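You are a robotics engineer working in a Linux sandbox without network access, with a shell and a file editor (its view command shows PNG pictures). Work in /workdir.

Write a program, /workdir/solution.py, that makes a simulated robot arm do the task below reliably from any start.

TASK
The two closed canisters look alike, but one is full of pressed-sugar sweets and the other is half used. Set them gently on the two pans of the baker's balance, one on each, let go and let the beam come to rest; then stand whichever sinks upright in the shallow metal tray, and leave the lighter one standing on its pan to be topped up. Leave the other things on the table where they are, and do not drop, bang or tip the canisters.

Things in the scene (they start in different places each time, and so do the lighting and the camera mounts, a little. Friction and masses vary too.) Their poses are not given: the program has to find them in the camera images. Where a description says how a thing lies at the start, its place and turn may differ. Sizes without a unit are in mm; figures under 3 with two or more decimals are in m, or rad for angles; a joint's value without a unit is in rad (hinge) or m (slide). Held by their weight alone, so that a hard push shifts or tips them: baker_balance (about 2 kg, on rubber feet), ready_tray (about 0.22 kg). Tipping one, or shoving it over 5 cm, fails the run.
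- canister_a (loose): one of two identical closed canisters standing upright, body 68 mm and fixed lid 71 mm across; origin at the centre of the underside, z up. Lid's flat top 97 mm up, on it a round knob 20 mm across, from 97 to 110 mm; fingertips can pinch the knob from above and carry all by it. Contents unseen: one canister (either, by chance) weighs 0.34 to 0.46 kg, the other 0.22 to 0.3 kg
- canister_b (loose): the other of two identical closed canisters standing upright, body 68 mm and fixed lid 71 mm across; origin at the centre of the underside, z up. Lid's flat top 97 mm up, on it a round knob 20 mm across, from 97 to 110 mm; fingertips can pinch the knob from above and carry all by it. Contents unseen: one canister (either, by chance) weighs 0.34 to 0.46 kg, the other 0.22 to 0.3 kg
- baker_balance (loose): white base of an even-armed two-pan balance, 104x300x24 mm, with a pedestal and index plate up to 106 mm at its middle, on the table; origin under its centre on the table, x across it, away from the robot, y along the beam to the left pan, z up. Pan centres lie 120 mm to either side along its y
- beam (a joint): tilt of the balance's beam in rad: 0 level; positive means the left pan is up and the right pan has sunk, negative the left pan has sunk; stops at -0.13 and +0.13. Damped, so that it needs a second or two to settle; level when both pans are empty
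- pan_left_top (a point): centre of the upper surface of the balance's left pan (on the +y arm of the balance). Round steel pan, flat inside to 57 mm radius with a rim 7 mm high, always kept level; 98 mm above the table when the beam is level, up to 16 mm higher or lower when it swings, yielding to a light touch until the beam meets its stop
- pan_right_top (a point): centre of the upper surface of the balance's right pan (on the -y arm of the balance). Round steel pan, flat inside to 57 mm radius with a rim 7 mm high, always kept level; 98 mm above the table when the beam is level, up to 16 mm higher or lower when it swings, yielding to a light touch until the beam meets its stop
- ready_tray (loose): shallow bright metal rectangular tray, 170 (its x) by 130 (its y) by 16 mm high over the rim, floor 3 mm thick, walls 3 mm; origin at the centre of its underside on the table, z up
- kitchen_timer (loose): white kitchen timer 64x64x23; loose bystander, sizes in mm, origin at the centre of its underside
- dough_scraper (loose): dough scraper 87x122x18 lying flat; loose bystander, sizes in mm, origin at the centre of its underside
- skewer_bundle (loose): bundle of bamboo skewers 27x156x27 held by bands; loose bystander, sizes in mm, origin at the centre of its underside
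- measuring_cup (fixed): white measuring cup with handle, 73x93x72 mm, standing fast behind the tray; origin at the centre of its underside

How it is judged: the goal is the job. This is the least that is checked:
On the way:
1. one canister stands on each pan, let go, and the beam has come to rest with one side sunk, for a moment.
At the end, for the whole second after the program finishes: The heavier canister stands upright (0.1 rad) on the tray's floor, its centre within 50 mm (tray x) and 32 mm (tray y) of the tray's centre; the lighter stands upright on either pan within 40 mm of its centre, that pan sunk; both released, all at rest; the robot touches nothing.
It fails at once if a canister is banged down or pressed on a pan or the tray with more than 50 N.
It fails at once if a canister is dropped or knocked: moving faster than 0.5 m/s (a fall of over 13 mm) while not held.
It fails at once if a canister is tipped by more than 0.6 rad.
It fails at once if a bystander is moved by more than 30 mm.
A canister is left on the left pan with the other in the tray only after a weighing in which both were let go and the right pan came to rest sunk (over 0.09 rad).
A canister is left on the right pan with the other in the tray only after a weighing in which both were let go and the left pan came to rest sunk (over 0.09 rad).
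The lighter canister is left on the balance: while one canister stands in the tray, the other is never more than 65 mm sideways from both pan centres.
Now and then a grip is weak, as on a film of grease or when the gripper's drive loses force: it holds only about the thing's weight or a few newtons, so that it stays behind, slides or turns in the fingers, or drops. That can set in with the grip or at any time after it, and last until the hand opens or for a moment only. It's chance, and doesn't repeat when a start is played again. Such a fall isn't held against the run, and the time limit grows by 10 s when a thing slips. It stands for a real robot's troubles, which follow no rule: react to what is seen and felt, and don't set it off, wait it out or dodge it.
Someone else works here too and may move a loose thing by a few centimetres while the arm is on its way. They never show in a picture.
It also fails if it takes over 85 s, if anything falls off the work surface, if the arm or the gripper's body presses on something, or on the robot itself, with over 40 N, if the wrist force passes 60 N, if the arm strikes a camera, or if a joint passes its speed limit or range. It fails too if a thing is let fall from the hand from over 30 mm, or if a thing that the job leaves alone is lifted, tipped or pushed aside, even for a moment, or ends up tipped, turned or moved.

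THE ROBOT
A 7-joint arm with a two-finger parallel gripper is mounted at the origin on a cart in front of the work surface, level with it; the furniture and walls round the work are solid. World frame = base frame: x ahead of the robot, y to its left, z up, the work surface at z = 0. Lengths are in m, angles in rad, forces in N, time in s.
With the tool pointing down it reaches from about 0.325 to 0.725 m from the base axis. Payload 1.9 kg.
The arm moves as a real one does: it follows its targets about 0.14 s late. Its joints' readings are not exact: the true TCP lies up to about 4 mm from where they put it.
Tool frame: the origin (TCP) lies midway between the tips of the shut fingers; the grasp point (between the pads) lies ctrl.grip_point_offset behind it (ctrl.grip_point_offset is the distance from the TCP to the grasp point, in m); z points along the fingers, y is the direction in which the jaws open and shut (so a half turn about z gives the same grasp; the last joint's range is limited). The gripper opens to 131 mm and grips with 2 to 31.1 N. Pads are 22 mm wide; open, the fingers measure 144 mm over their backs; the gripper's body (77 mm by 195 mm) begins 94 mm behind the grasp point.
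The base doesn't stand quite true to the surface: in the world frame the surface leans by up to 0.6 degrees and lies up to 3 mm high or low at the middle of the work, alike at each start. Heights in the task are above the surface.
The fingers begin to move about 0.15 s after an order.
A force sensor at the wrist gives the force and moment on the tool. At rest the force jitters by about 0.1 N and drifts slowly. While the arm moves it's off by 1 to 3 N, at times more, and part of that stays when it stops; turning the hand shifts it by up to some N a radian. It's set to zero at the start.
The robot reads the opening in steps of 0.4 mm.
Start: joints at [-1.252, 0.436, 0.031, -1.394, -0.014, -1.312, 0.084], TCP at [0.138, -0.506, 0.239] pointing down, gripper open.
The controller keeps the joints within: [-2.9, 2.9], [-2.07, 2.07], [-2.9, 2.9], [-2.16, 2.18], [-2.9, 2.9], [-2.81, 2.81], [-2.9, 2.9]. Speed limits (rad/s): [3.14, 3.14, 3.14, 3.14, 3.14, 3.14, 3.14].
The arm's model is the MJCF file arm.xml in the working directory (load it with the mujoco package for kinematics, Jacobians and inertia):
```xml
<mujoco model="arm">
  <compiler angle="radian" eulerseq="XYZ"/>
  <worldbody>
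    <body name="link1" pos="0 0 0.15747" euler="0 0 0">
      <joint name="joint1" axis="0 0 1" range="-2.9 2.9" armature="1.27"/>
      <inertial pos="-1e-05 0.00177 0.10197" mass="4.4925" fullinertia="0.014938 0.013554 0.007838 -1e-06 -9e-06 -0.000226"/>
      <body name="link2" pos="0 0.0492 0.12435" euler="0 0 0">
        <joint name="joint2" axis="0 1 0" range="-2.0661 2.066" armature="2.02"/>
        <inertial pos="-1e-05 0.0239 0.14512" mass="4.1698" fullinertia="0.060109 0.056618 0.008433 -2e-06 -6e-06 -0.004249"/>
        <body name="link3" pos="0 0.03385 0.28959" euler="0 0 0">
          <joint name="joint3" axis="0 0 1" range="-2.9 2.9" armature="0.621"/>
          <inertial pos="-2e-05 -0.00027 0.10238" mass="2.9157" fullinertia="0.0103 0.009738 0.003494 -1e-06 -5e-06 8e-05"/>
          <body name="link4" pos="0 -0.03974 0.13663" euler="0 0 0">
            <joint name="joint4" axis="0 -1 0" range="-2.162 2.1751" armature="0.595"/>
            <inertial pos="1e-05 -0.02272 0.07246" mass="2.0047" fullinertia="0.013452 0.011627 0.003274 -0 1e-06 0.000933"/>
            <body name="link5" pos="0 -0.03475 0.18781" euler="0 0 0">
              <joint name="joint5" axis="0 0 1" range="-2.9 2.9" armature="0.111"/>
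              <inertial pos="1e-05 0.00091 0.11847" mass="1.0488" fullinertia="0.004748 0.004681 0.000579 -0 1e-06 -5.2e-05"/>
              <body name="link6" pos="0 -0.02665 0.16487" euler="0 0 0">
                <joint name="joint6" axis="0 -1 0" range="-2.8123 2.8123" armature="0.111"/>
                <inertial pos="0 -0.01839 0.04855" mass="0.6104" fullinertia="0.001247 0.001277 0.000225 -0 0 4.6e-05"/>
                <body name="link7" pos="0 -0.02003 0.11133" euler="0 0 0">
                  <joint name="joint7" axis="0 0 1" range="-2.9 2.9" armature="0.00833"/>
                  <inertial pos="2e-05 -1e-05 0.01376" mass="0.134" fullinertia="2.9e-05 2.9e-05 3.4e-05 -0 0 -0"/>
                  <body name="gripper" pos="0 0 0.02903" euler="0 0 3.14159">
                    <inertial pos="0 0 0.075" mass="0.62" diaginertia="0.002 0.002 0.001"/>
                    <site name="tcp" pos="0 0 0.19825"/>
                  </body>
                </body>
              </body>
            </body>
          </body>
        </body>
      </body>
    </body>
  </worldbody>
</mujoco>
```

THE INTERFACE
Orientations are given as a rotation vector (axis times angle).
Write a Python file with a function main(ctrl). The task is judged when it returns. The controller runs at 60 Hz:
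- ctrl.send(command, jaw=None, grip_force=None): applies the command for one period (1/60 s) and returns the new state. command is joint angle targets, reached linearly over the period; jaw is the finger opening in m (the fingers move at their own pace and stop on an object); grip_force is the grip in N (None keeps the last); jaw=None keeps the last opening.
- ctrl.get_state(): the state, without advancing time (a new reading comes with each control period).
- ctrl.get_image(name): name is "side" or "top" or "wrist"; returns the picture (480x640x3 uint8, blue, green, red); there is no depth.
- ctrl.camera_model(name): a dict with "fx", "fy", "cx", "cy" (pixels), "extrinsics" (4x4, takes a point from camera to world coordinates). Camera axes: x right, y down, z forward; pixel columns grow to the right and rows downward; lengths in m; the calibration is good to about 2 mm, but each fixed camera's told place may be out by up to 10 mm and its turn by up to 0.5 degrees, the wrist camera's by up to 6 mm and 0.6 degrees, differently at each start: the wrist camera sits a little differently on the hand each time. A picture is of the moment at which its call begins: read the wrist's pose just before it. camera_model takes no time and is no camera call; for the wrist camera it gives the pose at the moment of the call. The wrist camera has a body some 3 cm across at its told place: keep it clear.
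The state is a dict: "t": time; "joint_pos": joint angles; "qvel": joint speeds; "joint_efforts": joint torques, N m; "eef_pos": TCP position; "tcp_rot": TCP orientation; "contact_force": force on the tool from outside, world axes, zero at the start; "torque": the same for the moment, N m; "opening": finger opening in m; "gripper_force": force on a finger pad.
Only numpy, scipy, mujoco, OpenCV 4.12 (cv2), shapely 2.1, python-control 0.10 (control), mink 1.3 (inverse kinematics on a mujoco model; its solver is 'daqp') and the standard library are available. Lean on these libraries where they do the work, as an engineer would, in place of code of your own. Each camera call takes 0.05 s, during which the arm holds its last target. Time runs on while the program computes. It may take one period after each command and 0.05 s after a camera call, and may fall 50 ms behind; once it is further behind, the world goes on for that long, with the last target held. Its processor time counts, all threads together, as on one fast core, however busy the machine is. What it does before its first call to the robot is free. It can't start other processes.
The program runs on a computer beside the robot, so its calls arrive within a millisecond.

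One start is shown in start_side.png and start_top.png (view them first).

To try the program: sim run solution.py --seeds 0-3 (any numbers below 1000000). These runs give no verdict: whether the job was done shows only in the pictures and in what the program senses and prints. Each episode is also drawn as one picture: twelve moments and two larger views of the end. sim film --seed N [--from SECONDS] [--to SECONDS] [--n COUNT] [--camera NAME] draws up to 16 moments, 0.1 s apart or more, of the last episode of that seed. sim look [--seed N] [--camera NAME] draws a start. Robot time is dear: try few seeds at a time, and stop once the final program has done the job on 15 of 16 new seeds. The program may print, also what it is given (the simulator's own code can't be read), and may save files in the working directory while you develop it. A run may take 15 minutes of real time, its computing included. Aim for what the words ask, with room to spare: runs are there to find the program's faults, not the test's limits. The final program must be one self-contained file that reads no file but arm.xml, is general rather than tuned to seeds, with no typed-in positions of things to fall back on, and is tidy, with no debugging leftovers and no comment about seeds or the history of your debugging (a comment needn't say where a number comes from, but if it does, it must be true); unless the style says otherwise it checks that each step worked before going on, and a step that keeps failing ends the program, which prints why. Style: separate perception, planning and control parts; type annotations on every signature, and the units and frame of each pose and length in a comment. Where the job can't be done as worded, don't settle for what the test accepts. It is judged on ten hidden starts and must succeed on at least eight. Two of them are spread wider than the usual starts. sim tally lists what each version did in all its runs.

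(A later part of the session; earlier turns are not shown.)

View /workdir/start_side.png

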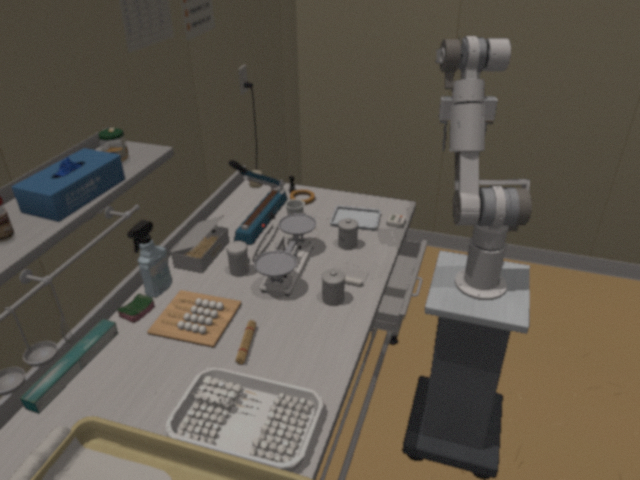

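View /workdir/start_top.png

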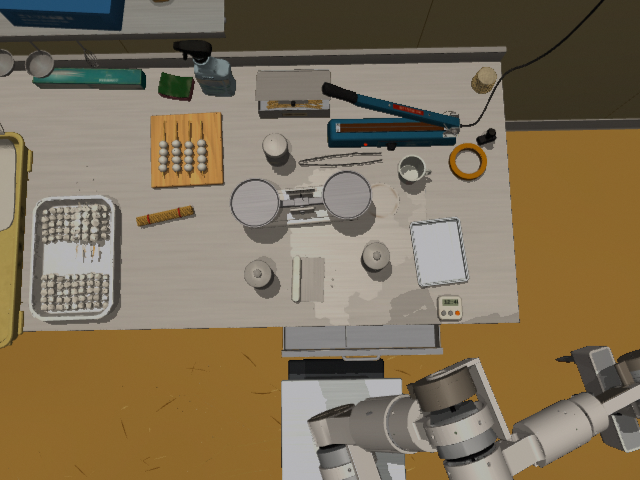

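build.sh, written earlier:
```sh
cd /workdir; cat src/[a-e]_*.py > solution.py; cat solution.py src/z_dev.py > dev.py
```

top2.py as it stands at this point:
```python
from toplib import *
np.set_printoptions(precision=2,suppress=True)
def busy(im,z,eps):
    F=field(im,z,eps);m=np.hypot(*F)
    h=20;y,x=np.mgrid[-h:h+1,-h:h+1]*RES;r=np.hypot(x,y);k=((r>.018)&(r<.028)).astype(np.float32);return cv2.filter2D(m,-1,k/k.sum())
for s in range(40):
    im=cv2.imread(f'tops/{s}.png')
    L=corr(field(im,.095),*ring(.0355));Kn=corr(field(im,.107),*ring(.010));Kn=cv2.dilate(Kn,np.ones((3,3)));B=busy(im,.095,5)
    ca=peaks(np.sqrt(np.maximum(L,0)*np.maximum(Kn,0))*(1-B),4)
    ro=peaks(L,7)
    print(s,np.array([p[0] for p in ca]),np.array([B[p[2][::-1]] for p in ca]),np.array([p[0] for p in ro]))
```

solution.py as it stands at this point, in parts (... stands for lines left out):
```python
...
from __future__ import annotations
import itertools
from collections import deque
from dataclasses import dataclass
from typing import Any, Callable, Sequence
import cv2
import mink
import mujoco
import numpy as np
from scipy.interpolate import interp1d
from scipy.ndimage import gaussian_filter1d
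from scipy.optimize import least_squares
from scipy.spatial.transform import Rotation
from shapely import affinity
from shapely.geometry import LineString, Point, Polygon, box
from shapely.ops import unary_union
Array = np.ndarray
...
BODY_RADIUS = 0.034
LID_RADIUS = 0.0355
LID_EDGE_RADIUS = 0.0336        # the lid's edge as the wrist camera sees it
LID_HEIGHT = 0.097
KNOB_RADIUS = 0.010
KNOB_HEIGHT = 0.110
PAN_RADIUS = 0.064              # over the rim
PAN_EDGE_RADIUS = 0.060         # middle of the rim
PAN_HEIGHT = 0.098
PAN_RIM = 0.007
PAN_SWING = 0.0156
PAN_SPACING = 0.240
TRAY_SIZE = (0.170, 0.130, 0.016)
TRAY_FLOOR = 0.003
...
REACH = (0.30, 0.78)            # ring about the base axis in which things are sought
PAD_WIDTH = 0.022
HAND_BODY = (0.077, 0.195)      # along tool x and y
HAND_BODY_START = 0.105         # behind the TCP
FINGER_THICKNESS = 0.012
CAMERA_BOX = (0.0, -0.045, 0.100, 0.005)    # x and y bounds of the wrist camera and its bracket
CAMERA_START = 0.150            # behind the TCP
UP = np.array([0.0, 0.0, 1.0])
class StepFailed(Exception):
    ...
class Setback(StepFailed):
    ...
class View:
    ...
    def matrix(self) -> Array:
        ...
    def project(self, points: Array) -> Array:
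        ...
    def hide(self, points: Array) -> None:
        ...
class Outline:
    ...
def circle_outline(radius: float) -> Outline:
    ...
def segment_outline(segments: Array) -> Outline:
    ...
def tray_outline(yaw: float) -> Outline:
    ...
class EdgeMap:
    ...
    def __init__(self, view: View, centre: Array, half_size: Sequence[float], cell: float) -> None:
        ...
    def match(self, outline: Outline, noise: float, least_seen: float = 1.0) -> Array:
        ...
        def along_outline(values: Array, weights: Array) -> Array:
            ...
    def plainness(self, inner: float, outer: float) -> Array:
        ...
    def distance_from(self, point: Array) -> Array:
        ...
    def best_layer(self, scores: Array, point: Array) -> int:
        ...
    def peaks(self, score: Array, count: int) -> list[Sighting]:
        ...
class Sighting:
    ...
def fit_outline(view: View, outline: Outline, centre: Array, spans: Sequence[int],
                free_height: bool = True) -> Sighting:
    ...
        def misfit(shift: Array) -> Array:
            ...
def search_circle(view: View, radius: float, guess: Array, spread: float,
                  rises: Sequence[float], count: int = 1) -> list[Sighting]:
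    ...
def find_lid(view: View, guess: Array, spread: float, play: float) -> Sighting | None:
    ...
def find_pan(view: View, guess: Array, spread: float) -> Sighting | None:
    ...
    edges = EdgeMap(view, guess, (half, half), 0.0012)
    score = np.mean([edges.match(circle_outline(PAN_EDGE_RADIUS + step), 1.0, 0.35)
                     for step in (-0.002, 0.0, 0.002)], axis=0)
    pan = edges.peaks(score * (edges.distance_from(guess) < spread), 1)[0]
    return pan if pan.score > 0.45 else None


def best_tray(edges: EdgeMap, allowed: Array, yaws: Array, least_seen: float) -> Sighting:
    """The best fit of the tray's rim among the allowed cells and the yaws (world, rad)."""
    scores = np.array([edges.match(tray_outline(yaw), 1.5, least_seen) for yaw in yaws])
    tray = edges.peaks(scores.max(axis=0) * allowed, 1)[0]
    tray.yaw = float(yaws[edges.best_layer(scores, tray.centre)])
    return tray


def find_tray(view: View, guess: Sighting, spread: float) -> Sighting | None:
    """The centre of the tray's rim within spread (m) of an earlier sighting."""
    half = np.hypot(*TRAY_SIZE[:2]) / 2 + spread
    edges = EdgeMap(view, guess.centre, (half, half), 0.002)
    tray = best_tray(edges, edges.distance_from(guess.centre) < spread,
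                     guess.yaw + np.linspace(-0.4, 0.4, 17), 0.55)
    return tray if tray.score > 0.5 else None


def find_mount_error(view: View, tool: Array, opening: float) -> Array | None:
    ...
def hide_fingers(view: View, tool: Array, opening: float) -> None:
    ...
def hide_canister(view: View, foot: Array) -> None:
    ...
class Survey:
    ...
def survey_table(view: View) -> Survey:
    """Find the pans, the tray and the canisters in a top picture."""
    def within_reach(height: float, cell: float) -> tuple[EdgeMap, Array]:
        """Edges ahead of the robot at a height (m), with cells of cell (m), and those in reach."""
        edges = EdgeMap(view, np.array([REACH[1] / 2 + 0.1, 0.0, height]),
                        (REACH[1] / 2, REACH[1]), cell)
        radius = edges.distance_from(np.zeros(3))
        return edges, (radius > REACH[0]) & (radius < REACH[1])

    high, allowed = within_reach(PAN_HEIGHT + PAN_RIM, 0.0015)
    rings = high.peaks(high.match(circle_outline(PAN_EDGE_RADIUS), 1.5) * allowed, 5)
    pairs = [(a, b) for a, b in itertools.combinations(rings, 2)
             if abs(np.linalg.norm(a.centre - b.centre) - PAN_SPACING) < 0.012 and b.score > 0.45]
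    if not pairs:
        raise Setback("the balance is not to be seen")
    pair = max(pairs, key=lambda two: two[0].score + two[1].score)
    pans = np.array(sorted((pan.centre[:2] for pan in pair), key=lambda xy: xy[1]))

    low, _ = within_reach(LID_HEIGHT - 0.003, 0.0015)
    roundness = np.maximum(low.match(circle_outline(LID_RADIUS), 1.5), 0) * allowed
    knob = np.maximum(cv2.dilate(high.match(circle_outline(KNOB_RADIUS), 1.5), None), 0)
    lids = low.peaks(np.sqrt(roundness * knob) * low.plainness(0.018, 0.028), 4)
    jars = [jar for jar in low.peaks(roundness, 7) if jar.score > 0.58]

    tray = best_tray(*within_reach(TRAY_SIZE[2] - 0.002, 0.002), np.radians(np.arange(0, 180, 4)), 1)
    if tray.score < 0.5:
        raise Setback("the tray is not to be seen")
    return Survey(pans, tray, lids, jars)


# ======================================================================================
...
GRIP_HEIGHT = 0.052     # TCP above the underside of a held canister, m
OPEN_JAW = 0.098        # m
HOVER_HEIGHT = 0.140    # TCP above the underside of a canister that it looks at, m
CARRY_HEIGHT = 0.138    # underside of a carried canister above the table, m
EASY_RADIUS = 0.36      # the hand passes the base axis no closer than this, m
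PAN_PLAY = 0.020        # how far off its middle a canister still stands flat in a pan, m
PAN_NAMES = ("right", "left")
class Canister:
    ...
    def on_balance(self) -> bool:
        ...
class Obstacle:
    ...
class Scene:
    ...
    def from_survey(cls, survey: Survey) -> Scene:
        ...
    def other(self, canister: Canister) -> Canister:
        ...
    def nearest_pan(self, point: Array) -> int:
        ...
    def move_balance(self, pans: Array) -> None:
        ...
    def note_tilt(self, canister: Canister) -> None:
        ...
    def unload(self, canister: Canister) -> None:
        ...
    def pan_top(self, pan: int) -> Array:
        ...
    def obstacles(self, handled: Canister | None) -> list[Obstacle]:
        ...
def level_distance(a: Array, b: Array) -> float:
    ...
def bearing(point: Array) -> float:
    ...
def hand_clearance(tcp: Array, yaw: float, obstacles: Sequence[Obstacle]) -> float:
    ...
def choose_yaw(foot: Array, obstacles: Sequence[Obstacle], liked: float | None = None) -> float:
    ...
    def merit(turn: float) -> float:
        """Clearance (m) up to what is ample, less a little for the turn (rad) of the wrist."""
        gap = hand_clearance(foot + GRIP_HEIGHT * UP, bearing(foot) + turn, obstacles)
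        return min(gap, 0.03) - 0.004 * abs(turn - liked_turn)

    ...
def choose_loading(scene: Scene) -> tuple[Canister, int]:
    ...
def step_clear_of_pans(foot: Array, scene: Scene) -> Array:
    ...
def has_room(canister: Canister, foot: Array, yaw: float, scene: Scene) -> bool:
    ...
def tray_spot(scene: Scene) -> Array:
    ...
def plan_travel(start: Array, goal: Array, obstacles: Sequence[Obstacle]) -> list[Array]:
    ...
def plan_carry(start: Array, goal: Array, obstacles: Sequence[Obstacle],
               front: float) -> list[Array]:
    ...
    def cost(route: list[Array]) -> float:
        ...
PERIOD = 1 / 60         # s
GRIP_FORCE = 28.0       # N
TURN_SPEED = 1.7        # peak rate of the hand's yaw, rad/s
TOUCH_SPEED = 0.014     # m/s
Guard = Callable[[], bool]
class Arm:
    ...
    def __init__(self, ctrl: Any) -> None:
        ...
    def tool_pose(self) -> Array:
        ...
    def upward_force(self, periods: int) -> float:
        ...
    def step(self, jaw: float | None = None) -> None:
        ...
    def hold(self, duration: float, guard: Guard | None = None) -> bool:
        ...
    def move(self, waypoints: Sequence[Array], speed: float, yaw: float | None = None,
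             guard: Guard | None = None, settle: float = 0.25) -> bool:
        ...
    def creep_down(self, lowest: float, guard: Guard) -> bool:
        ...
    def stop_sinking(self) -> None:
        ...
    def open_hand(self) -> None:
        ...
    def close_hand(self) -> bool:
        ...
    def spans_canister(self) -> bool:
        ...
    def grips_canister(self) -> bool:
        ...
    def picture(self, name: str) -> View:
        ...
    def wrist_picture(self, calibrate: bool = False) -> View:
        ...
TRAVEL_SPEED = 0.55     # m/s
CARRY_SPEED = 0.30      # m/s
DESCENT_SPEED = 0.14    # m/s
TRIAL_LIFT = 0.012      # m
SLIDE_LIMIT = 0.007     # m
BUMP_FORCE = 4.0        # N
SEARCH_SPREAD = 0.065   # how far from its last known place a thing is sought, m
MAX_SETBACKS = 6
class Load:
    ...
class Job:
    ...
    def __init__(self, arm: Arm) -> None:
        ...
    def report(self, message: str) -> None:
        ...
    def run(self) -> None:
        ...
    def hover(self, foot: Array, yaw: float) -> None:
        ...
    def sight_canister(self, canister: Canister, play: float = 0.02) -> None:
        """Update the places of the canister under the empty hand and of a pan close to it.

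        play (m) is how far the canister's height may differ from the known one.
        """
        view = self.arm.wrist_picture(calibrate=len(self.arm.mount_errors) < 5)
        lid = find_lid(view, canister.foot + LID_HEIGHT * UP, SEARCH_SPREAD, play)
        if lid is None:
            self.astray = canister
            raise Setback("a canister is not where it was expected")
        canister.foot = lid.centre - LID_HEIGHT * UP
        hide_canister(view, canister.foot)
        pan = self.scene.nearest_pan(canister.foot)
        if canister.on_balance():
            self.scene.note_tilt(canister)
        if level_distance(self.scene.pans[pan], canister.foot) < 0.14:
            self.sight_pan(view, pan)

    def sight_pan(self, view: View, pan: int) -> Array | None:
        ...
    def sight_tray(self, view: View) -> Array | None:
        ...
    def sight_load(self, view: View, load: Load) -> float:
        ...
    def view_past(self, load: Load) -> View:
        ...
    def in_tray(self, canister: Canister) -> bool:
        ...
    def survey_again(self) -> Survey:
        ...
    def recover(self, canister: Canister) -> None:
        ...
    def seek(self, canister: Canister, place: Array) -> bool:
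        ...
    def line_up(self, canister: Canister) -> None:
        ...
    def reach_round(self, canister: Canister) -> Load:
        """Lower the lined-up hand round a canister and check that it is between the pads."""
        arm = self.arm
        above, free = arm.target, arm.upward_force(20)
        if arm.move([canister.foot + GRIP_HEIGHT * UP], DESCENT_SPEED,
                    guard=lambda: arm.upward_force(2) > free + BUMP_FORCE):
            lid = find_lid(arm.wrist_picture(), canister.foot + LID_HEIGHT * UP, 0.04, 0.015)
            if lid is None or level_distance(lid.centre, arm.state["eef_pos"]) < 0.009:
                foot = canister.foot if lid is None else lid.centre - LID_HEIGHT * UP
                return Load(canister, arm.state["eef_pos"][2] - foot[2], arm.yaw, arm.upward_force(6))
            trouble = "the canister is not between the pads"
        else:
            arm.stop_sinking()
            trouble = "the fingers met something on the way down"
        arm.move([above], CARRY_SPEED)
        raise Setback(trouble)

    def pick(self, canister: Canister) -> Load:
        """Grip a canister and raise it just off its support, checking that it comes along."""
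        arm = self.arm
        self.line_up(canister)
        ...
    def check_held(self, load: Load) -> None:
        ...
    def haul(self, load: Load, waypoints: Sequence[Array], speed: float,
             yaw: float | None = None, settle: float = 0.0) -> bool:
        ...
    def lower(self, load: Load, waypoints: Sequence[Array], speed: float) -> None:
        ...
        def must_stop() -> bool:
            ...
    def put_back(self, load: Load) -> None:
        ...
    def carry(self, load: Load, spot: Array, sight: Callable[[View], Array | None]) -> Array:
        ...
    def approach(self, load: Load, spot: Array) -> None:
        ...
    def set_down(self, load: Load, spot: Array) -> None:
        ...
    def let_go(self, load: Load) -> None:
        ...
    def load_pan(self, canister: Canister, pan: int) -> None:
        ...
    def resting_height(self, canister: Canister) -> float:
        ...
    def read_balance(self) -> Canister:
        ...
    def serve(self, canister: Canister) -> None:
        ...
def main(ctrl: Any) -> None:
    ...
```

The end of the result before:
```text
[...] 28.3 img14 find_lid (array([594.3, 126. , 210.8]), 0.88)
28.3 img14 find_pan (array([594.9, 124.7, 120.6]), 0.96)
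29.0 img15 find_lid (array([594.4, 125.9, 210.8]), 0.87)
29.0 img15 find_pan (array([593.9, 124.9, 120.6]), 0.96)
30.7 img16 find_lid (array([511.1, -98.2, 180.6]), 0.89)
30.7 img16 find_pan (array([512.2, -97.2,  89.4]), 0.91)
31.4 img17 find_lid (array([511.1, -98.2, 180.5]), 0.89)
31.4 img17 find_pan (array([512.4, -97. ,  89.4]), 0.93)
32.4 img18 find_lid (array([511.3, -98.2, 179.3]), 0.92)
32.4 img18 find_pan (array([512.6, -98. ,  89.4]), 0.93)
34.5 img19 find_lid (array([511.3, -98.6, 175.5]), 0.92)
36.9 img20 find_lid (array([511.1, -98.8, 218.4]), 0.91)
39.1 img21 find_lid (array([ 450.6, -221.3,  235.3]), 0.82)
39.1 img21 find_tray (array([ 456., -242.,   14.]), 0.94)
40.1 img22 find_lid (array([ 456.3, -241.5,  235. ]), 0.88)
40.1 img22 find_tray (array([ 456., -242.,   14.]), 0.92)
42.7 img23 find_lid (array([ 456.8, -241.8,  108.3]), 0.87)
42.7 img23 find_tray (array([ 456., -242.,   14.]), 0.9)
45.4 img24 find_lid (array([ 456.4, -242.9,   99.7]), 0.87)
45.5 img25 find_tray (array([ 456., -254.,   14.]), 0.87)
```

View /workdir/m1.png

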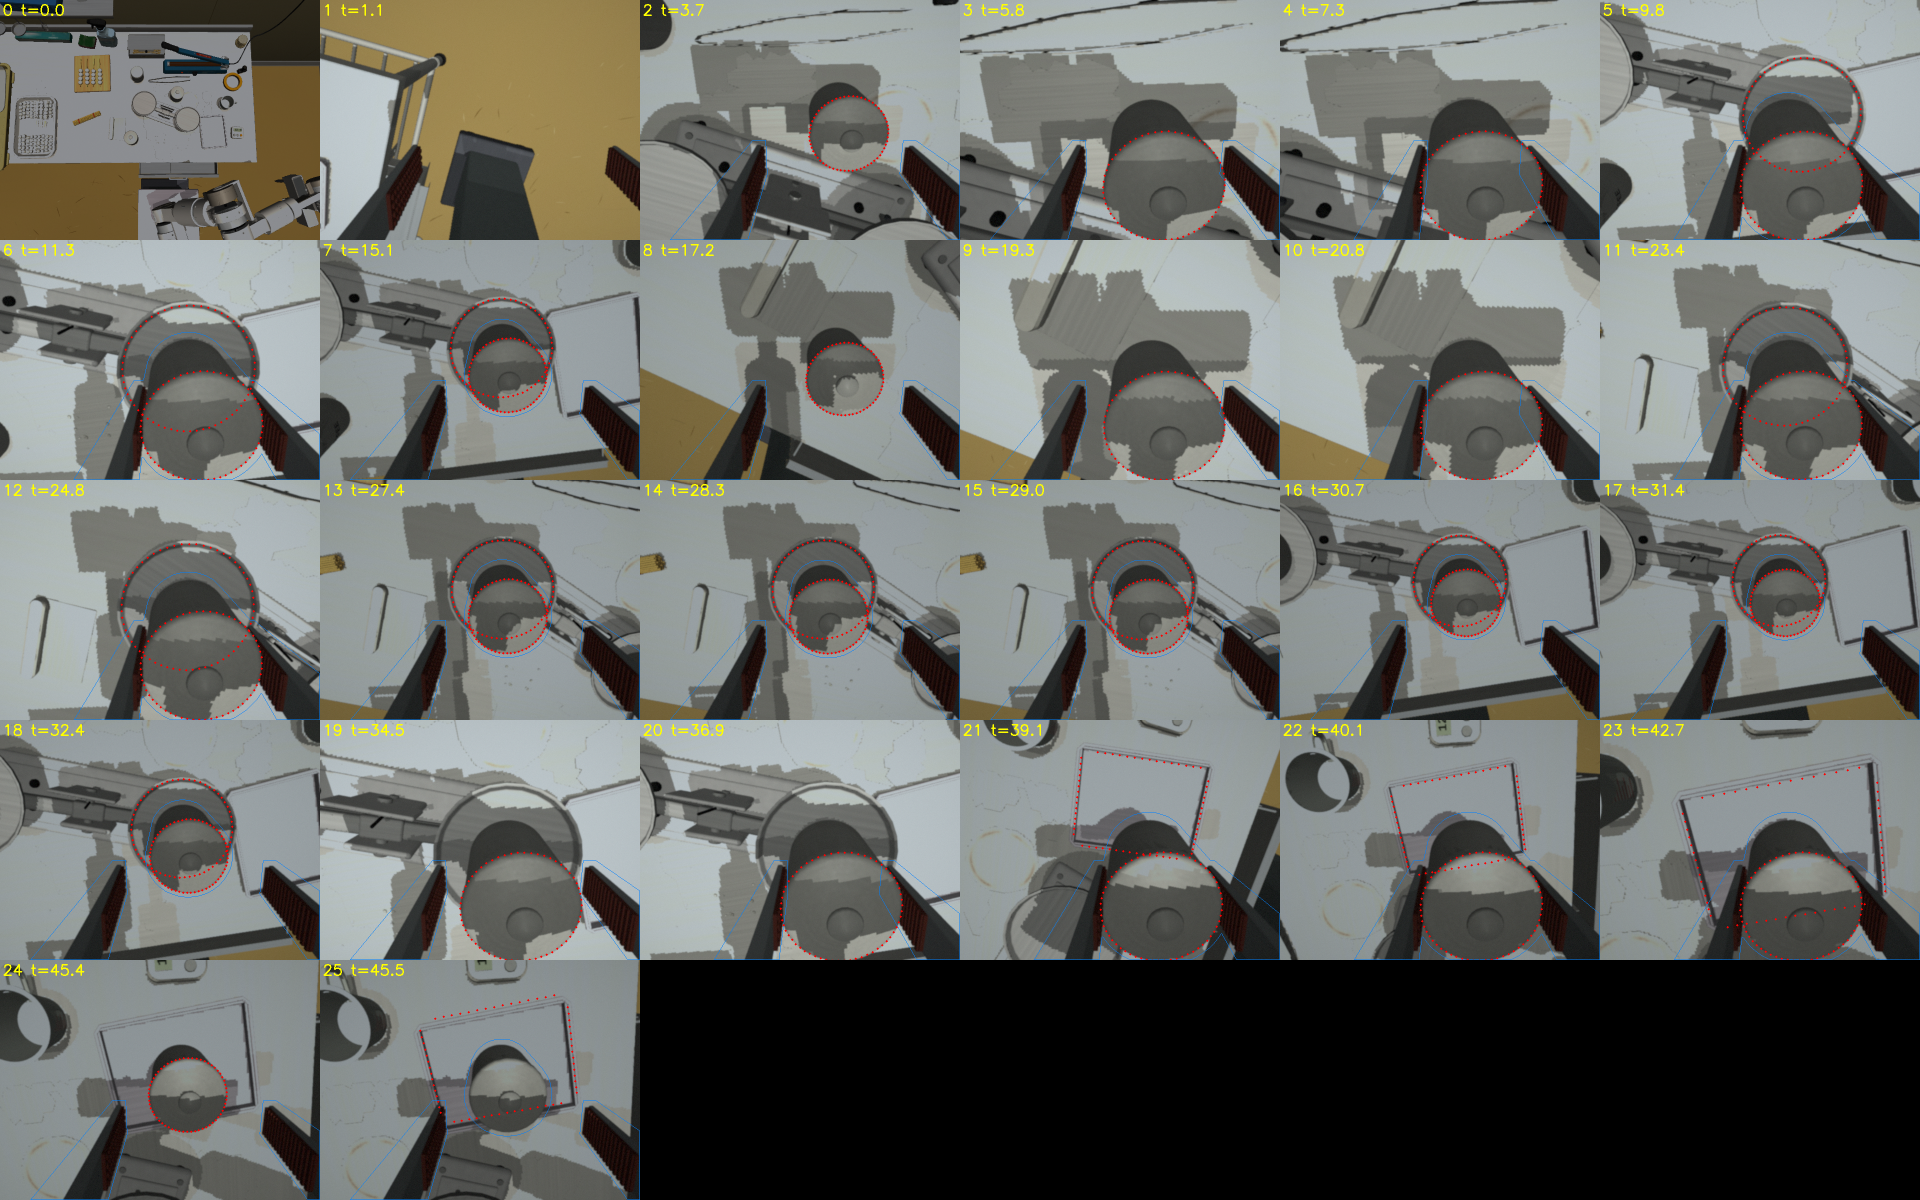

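```bash
cd /workdir; python - <<'E'
def sub(f,*pairs):
    s=open(f).read()
    for a,b in pairs:
        assert s.count(a)==1,(f,a,s.count(a)); s=s.replace(a,b)
    open(f,'w').write(s)
sub('src/b_perc.py',
('''def best_tray(edges: EdgeMap, allowed: Array, yaws: Array, least_seen: float) -> Sighting:
    """The best fit of the tray's rim among the allowed cells and the yaws (world, rad)."""
    scores = np.array([edges.match(tray_outline(yaw), 1.5, least_seen) for yaw in yaws])
''','''def best_tray(edges: EdgeMap, allowed: Array, yaws: Array, least_seen: float,
              blur: float) -> Sighting:
    """The best fit of the tray's rim among the allowed cells and the yaws (world, rad).

    blur (m) merges the several edges that the rim shows from close by.
    """
    scores = np.array([cv2.GaussianBlur(edges.match(tray_outline(yaw), 1.5, least_seen),
                                        (0, 0), blur / edges.cell) for yaw in yaws])
'''),
("17), 0.55)\n    return tray if tray.score > 0.5 ","17), least_seen=0.55, blur=0.004)\n    return tray if tray.score > 0.4 "),
("0.002), np.radians(np.arange(0, 180, 4)), 1)","0.002), np.radians(np.arange(0, 180, 4)),\n                     least_seen=1.0, blur=0.001)"),
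("if tray.score < 0.5:","if tray.score < 0.45:"))
sub('src/c_plan.py',("min(gap, 0.03)","min(gap, 0.05)"))
sub('src/e_job.py',("canister.foot) < 0.14:","canister.foot) < 0.15:"),
('''            trouble = "the canister is not between the pads"
        else:
            arm.stop_sinking()
            trouble = "the fingers met something on the way down"
        arm.move([above], CARRY_SPEED)
        raise Setback(trouble)
''','''            arm.move([above], CARRY_SPEED)
            raise Setback("the canister is not between the pads")
        arm.stop_sinking()
        arm.move([above], CARRY_SPEED)
        self.survey_again()
        raise Setback("the fingers met something on the way down")
'''))
E
sh build.sh; cat > t2.py <<'E'
import pickle,glob
from solution import *
np.set_printoptions(precision=2,suppress=True,linewidth=200)
for f in sorted(glob.glob('data/r_*')):
    L,I,E=pickle.load(open(f,'rb'));o=[]
    for i in I:
        for n,r,P in i['res']:
            if n=='find_tray':
                M=i['m'];v=View(cv2.GaussianBlur(i['im'].astype(np.float32),(0,0),.8),np.array([[M['fx'],0,M['cx']],[0,M['fy'],M['cy']],[0,0,1]]),i['pose'],np.unpackbits(i['clear']).reshape(480,640))
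                t=find_tray(v,Sighting(r[0],1,r[2]),.065);o.append(f"{t.centre[:2]*1e3} {t.score:.2f}")
    print(*o,sep=' | ')
M=I[0]['m']
for s in range(40):
    v=View(cv2.imread(f'tops/{s}.png').astype(np.float32),np.array([[M['fx'],0,M['cx']],[0,M['fy'],M['cy']],[0,0,1]]),M['extrinsics'],np.ones((480,640),np.uint8));S=survey_table(v)
    print(s,S.tray.centre[:2],round(S.tray.score,2),np.array([l.score for l in S.lids[:3]]),end='; ')
E
python t2.py; awk 'length>104' solution.py; python -m pyflakes solution.py; wc -l solution.py
```

```text
[ 459.99 -254.01] 0.67 | [ 461.99 -252.01] 0.66
[ 517.99 -302.01] 0.60 | [ 517.99 -302.01] 0.66
[ 475.99 -358.01] 0.79 | [ 475.99 -356.01] 0.82
[ 557.99 -300.01] 0.91 | [ 557.99 -300.01] 0.89 | [ 557.98 -302.02] 0.86
[ 517.99 -330.01] 0.92 | [ 517.99 -334.01] 0.85
[ 467.99 -302.01] 0.88 | [ 467.99 -302.01] 0.83
[ 493.99 -386.01] 0.88 | [ 493.99 -386.01] 0.84 | [ 495.98 -388.02] 0.84
[ 391.99 -388.01] 0.93 | [ 393.99 -386.01] 0.87
[ 567.99 -342.01] 0.87 | [ 565.99 -344.01] 0.80
[ 493.99 -224.01] 0.84 | [ 493.99 -224.01] 0.86
[ 483.99 -326.01] 0.86 | [ 483.99 -326.01] 0.87 | [ 485.98 -328.02] 0.87
[ 457.99 -246.01] 0.88 | [ 457.99 -246.01] 0.81 | [ 455.98 -244.02] 0.79 | [ 457.98 -246.02] 0.80
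0 [ 0.44 -0.26] 0.77 [0.55 0.54 0.32]; 1 [ 0.58 -0.29] 0.93 [0.61 0.54 0.28]; 2 [ 0.49 -0.36] 0.71 [0.58 0.52 0.27]; 3 [ 0.53 -0.3 ] 0.78 [0.62 0.56 0.39]; 4 [ 0.53 -0.36] 0.88 [0.62 0.6  0.34]; 5 [ 0.48 -0.27] 0.79 [0.65 0.62 0.32]; 6 [ 0.47 -0.38] 0.89 [0.61 0.58 0.27]; 7 [ 0.48 -0.23] 0.78 [0.67 0.62 0.34]; 8 [ 0.56 -0.26] 0.91 [0.64 0.62 0.35]; 9 [ 0.54 -0.28] 0.86 [0.63 0.52 0.29]; 10 [ 0.44 -0.33] 0.77 [0.6  0.56 0.34]; 11 [ 0.36 -0.39] 0.84 [0.49 0.44 0.31]; 12 [ 0.55 -0.31] 0.88 [0.58 0.5  0.34]; 13 [ 0.5  -0.25] 0.66 [0.63 0.62 0.32]; 14 [ 0.45 -0.29] 0.82 [0.55 0.54 0.35]; 15 [ 0.5  -0.39] 0.88 [0.65 0.58 0.27]; 16 [ 0.46 -0.38] 0.85 [0.65 0.63 0.3 ]; 17 [ 0.49 -0.4 ] 0.89 [0.62 0.61 0.26]; 18 [ 0.56 -0.33] 0.87 [0.63 0.61 0.33]; 19 [ 0.41 -0.32] 0.91 [0.62 0.59 0.34]; 20 [ 0.53 -0.3 ] 0.78 [0.5  0.45 0.27]; 21 [ 0.53 -0.35] 0.86 [0.7  0.66 0.32]; 22 [ 0.53 -0.32] 0.77 [0.64 0.58 0.31]; 23 [ 0.46 -0.27] 0.74 [0.57 0.52 0.35]; 24 [ 0.5  -0.39] 0.86 [0.65 0.58 0.27]; 25 [ 0.56 -0.31] 0.83 [0.48 0.41 0.31]; 26 [ 0.47 -0.27] 0.79 [0.61 0.6  0.33]; 27 [ 0.48 -0.26] 0.88 [0.58 0.57 0.27]; 28 [ 0.46 -0.29] 0.82 [0.67 0.57 0.33]; 29 [ 0.4  -0.36] 0.89 [0.59 0.58 0.35]; 30 [ 0.53 -0.34] 0.84 [0.61 0.53 0.26]; 31 [ 0.53 -0.31] 0.88 [0.65 0.59 0.39]; 32 [ 0.45 -0.22] 0.84 [0.7  0.61 0.31]; 33 [ 0.46 -0.33] 0.88 [0.66 0.6  0.3 ]; 34 [ 0.52 -0.35] 0.72 [0.67 0.63 0.26]; 35 [ 0.5  -0.31] 0.61 [0.6  0.53 0.3 ]; 36 [ 0.54 -0.37] 0.82 [0.62 0.61 0.3 ]; 37 [ 0.41 -0.35] 0.67 [0.65 0.62 0.32]; 38 [ 0.43 -0.37] 0.95 [0.61 0.6  0.32]; 39 [ 0.51 -0.23] 0.76 [0.66 0.63 0.29];         return View(image, intrinsics, np.array(model["extrinsics"]), np.ones(image.shape[:2], np.uint8))
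1145 solution.py
```

```bash
cd /workdir; python - <<'E'
f='src/d_ctrl.py';s=open(f).read()
s=s.replace('''        return View(image, intrinsics, np.array(model["extrinsics"]), np.ones(image.shape[:2], np.uint8))''','''        clear = np.ones(image.shape[:2], np.uint8)
        return View(image, intrinsics, np.array(model["extrinsics"]), clear)''');open(f,'w').write(s)
E
sh build.sh; wc -l src/*; sed -n 1,135p src/e_job.py; sim run solution.py --seeds 100-103
```

```text
   62 src/a_head.py
  318 src/b_perc.py
  218 src/c_plan.py
  143 src/d_ctrl.py
  405 src/e_job.py
   27 src/z_dev.py
 1173 total
# ======================================================================================
# The job
# ======================================================================================

TRAVEL_SPEED = 0.55     # m/s
CARRY_SPEED = 0.30      # m/s
DESCENT_SPEED = 0.14    # m/s
TRIAL_LIFT = 0.012      # m
SLIDE_LIMIT = 0.007     # m
BUMP_FORCE = 4.0        # N
SEARCH_SPREAD = 0.065   # how far from its last known place a thing is sought, m
MAX_SETBACKS = 6


@dataclass
class Load:
    """A canister in the hand."""

    canister: Canister
    hang: float             # its underside below the TCP, m
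    yaw: float              # of the hand at the grip, world, rad
    empty_force: float      # world z reading of the wrist sensor without it, N
    weight: float = 0.0     # N
    weakened: bool = False  # whether the grip has given way during the carry


class Job:
    """The steps of the task, each checked before the next."""

    def __init__(self, arm: Arm) -> None:
        """Survey the table from where the arm starts, out of the top camera's way."""
        self.arm = arm
        self.lookout = (arm.target, arm.yaw)    # TCP (world, m) and yaw (world, rad)
        self.scene = Scene.from_survey(survey_table(arm.picture("top")))
        self.heavier: Canister | None = None
        self.astray: Canister | None = None     # a canister whose place is in doubt
        arm.wrist_picture(calibrate=True)
        arm.step(jaw=OPEN_JAW)

    def report(self, message: str) -> None:
        """Print a line of progress."""
        print(f"[{self.arm.state['t']:5.1f} s] {message}")

    def run(self) -> None:
        """Do the task, taking it up again after each setback."""
        for _ in range(MAX_SETBACKS):
            try:
                if self.astray:
                    self.recover(self.astray)
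                while self.heavier is None:
                    if any(canister.pan is None for canister in self.scene.canisters):
                        self.load_pan(*choose_loading(self.scene))
                    else:
                        self.heavier = self.read_balance()
                if not self.in_tray(self.heavier):
                    self.serve(self.heavier)
                return
            except Setback as setback:
                self.report(f"setback: {setback}")
        raise StepFailed("too many setbacks")

    # ----- looking -----

    def hover(self, foot: Array, yaw: float) -> None:
        """Bring the empty hand, at yaw (world, rad), over a canister at foot (world, m)."""
        route = plan_travel(self.arm.target, foot + HOVER_HEIGHT * UP, self.scene.obstacles(None))
        self.arm.move(route, TRAVEL_SPEED, yaw, settle=0.3)

    def sight_canister(self, canister: Canister, play: float = 0.02) -> None:
        """Update the places of the canister under the empty hand and of a pan close to it.

        play (m) is how far the canister's height may differ from the known one.
        """
        view = self.arm.wrist_picture(calibrate=len(self.arm.mount_errors) < 5)
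        lid = find_lid(view, canister.foot + LID_HEIGHT * UP, SEARCH_SPREAD, play)
        if lid is None:
            self.astray = canister
            raise Setback("a canister is not where it was expected")
        canister.foot = lid.centre - LID_HEIGHT * UP
        hide_canister(view, canister.foot)
        pan = self.scene.nearest_pan(canister.foot)
        if canister.on_balance():
            self.scene.note_tilt(canister)
        if level_distance(self.scene.pans[pan], canister.foot) < 0.15:
            self.sight_pan(view, pan)

    def sight_pan(self, view: View, pan: int) -> Array | None:
        """Update the balance's place from one pan; that pan's top (world, m) if it was seen."""
        rim = find_pan(view, self.scene.pan_top(pan) + PAN_RIM * UP, SEARCH_SPREAD)
        if rim is None:
            return None
        self.scene.move_balance(self.scene.pans + rim.centre[:2] - self.scene.pans[pan])
        return self.scene.pan_top(pan)

    def sight_tray(self, view: View) -> Array | None:
        """Update the tray's place; the spot for a canister (world, m) if the tray was seen."""
        tray = find_tray(view, self.scene.tray, SEARCH_SPREAD)
        if tray is None:
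            return None
        self.scene.tray = tray
        return tray_spot(self.scene)

    def sight_load(self, view: View, load: Load) -> float:
        """Update how low the held canister hangs; how far (m) it has slid since the last look."""
        tcp = self.arm.state["eef_pos"]
        lid = find_lid(view, tcp + (LID_HEIGHT - load.hang - 0.015) * UP, 0.025, 0.03)
        slide = 0.0 if lid is None else tcp[2] - lid.centre[2] + LID_HEIGHT - load.hang
        load.hang += slide
        return slide

    def view_past(self, load: Load) -> View:
        """A wrist picture without the held canister."""
        view = self.arm.wrist_picture()
        self.sight_load(view, load)
        hide_canister(view, self.arm.state["eef_pos"] - load.hang * UP)
        return view

    def in_tray(self, canister: Canister) -> bool:
        """Whether a canister was last seen standing well inside the tray."""
        tray = self.scene.tray
        x, y, z = Rotation.from_rotvec(-tray.yaw * UP).apply(canister.foot - tray.centre)
        return abs(x) < 0.042 and abs(y) < 0.024 and z < 0.005

    def survey_again(self) -> Survey:
        """Take the empty hand out of the top camera's way and look over the whole table."""
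        arm, (place, yaw) = self.arm, self.lookout
        arm.move(plan_travel(arm.target, place, self.scene.obstacles(None)), TRAVEL_SPEED, yaw)
        survey = survey_table(arm.picture("top"))
        self.scene.move_balance(survey.pans)
        self.scene.tray = survey.tray
        return survey

    def recover(self, canister: Canister) -> None:
        """Find a canister again: under the hand if it is there, else with the top camera."""
        if not self.seek(canister, canister.foot):
seed 100: ran (48.5 s, 2.67 s of it while the program computed)
  peaks (forces smoothed over 0.04 s; joint_speed as a share of its limit): {'wrist_N': 5.23, 'joint_speed': 0.46}
  printed:
    [  8.1 s] picked up a canister of 4.5 N
    [ 15.9 s] it stands on the left pan, 1 mm from the middle
    [ 21.5 s] picked up a canister of 3.4 N
    [ 28.0 s] it stands on the right pan, 1 mm from the middle
    [ 32.0 s] the left pan rests 33 mm below the other
    [ 37.6 s] picked up a canister of 4.4 N
    [ 47.0 s] it stands in the tray, 3 mm from the middle
    [ 47.0 s] done
seed 101: ran (46.9 s, 2.82 s of it while the program computed)
  peaks (forces smoothed over 0.04 s; joint_speed as a share of its limit): {'wrist_N': 5.13, 'joint_speed': 0.39}
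  printed:
    [  7.1 s] picked up a canister of 4.3 N
    [ 14.5 s] it stands on the right pan, 1 mm from the middle
    [ 20.3 s] picked up a canister of 2.9 N
    [ 27.0 s] it stands on the left pan, 0 mm from the middle
    [ 31.0 s] the right pan rests 28 mm below the other
    [ 34.7 s] the grip is weak: gripping anew
    [ 37.9 s] picked up a canister of 4.6 N
    [ 45.5 s] it stands in the tray, 4 mm from the middle
    [ 45.5 s] done
seed 102: ran (62.0 s, 3.07 s of it while the program computed)
  peaks (forces smoothed over 0.04 s; joint_speed as a share of its limit): {'wrist_N': 5.04, 'joint_speed': 0.48}; upsets: ['baker_balance was moved 26 mm at 2.9 s']
  printed:
    [  7.7 s] picked up a canister of 2.5 N
    [ 15.2 s] it stands on the right pan, 0 mm from the middle
    [ 21.0 s] picked up a canister of 4.3 N
    [ 26.1 s] setback: the grip weakened, so the canister was put down
    [ 31.9 s] picked up a canister of 3.8 N
    [ 40.7 s] it stands on the left pan, 1 mm from the middle
    [ 45.3 s] the left pan rests 33 mm below the other
    [ 51.7 s] picked up a canister of 4.3 N
    [ 60.6 s] it stands in the tray, 5 mm from the middle
    [ 60.6 s] done
seed 103: ran (51.82 s, 2.98 s of it while the program computed)
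  peaks (forces smoothed over 0.04 s; joint_speed as a share of its limit): {'wrist_N': 4.65, 'joint_speed': 0.48}; upsets: ['baker_balance was moved 18 mm at 3.1 s']
  printed:
    [  7.6 s] picked up a canister of 2.7 N
    [ 16.4 s] it stands on the right pan, 0 mm from the middle
    [ 22.5 s] picked up a canister of 3.6 N
    [ 29.8 s] it stands on the left pan, 1 mm from the middle
    [ 33.7 s] the left pan rests 32 mm below the other
    [ 40.0 s] picked up a canister of 3.8 N
    [ 50.4 s] it stands in the tray, 1 mm from the middle
    [ 50.4 s] done
seed 100 drawn, picture: /workdir/pics/film_20_100.png
seed 101 drawn, picture: /workdir/pics/film_20_101.png
seed 102 drawn, picture: /workdir/pics/film_20_102.png
seed 103 drawn, picture: /workdir/pics/film_20_103.png
4 run
```

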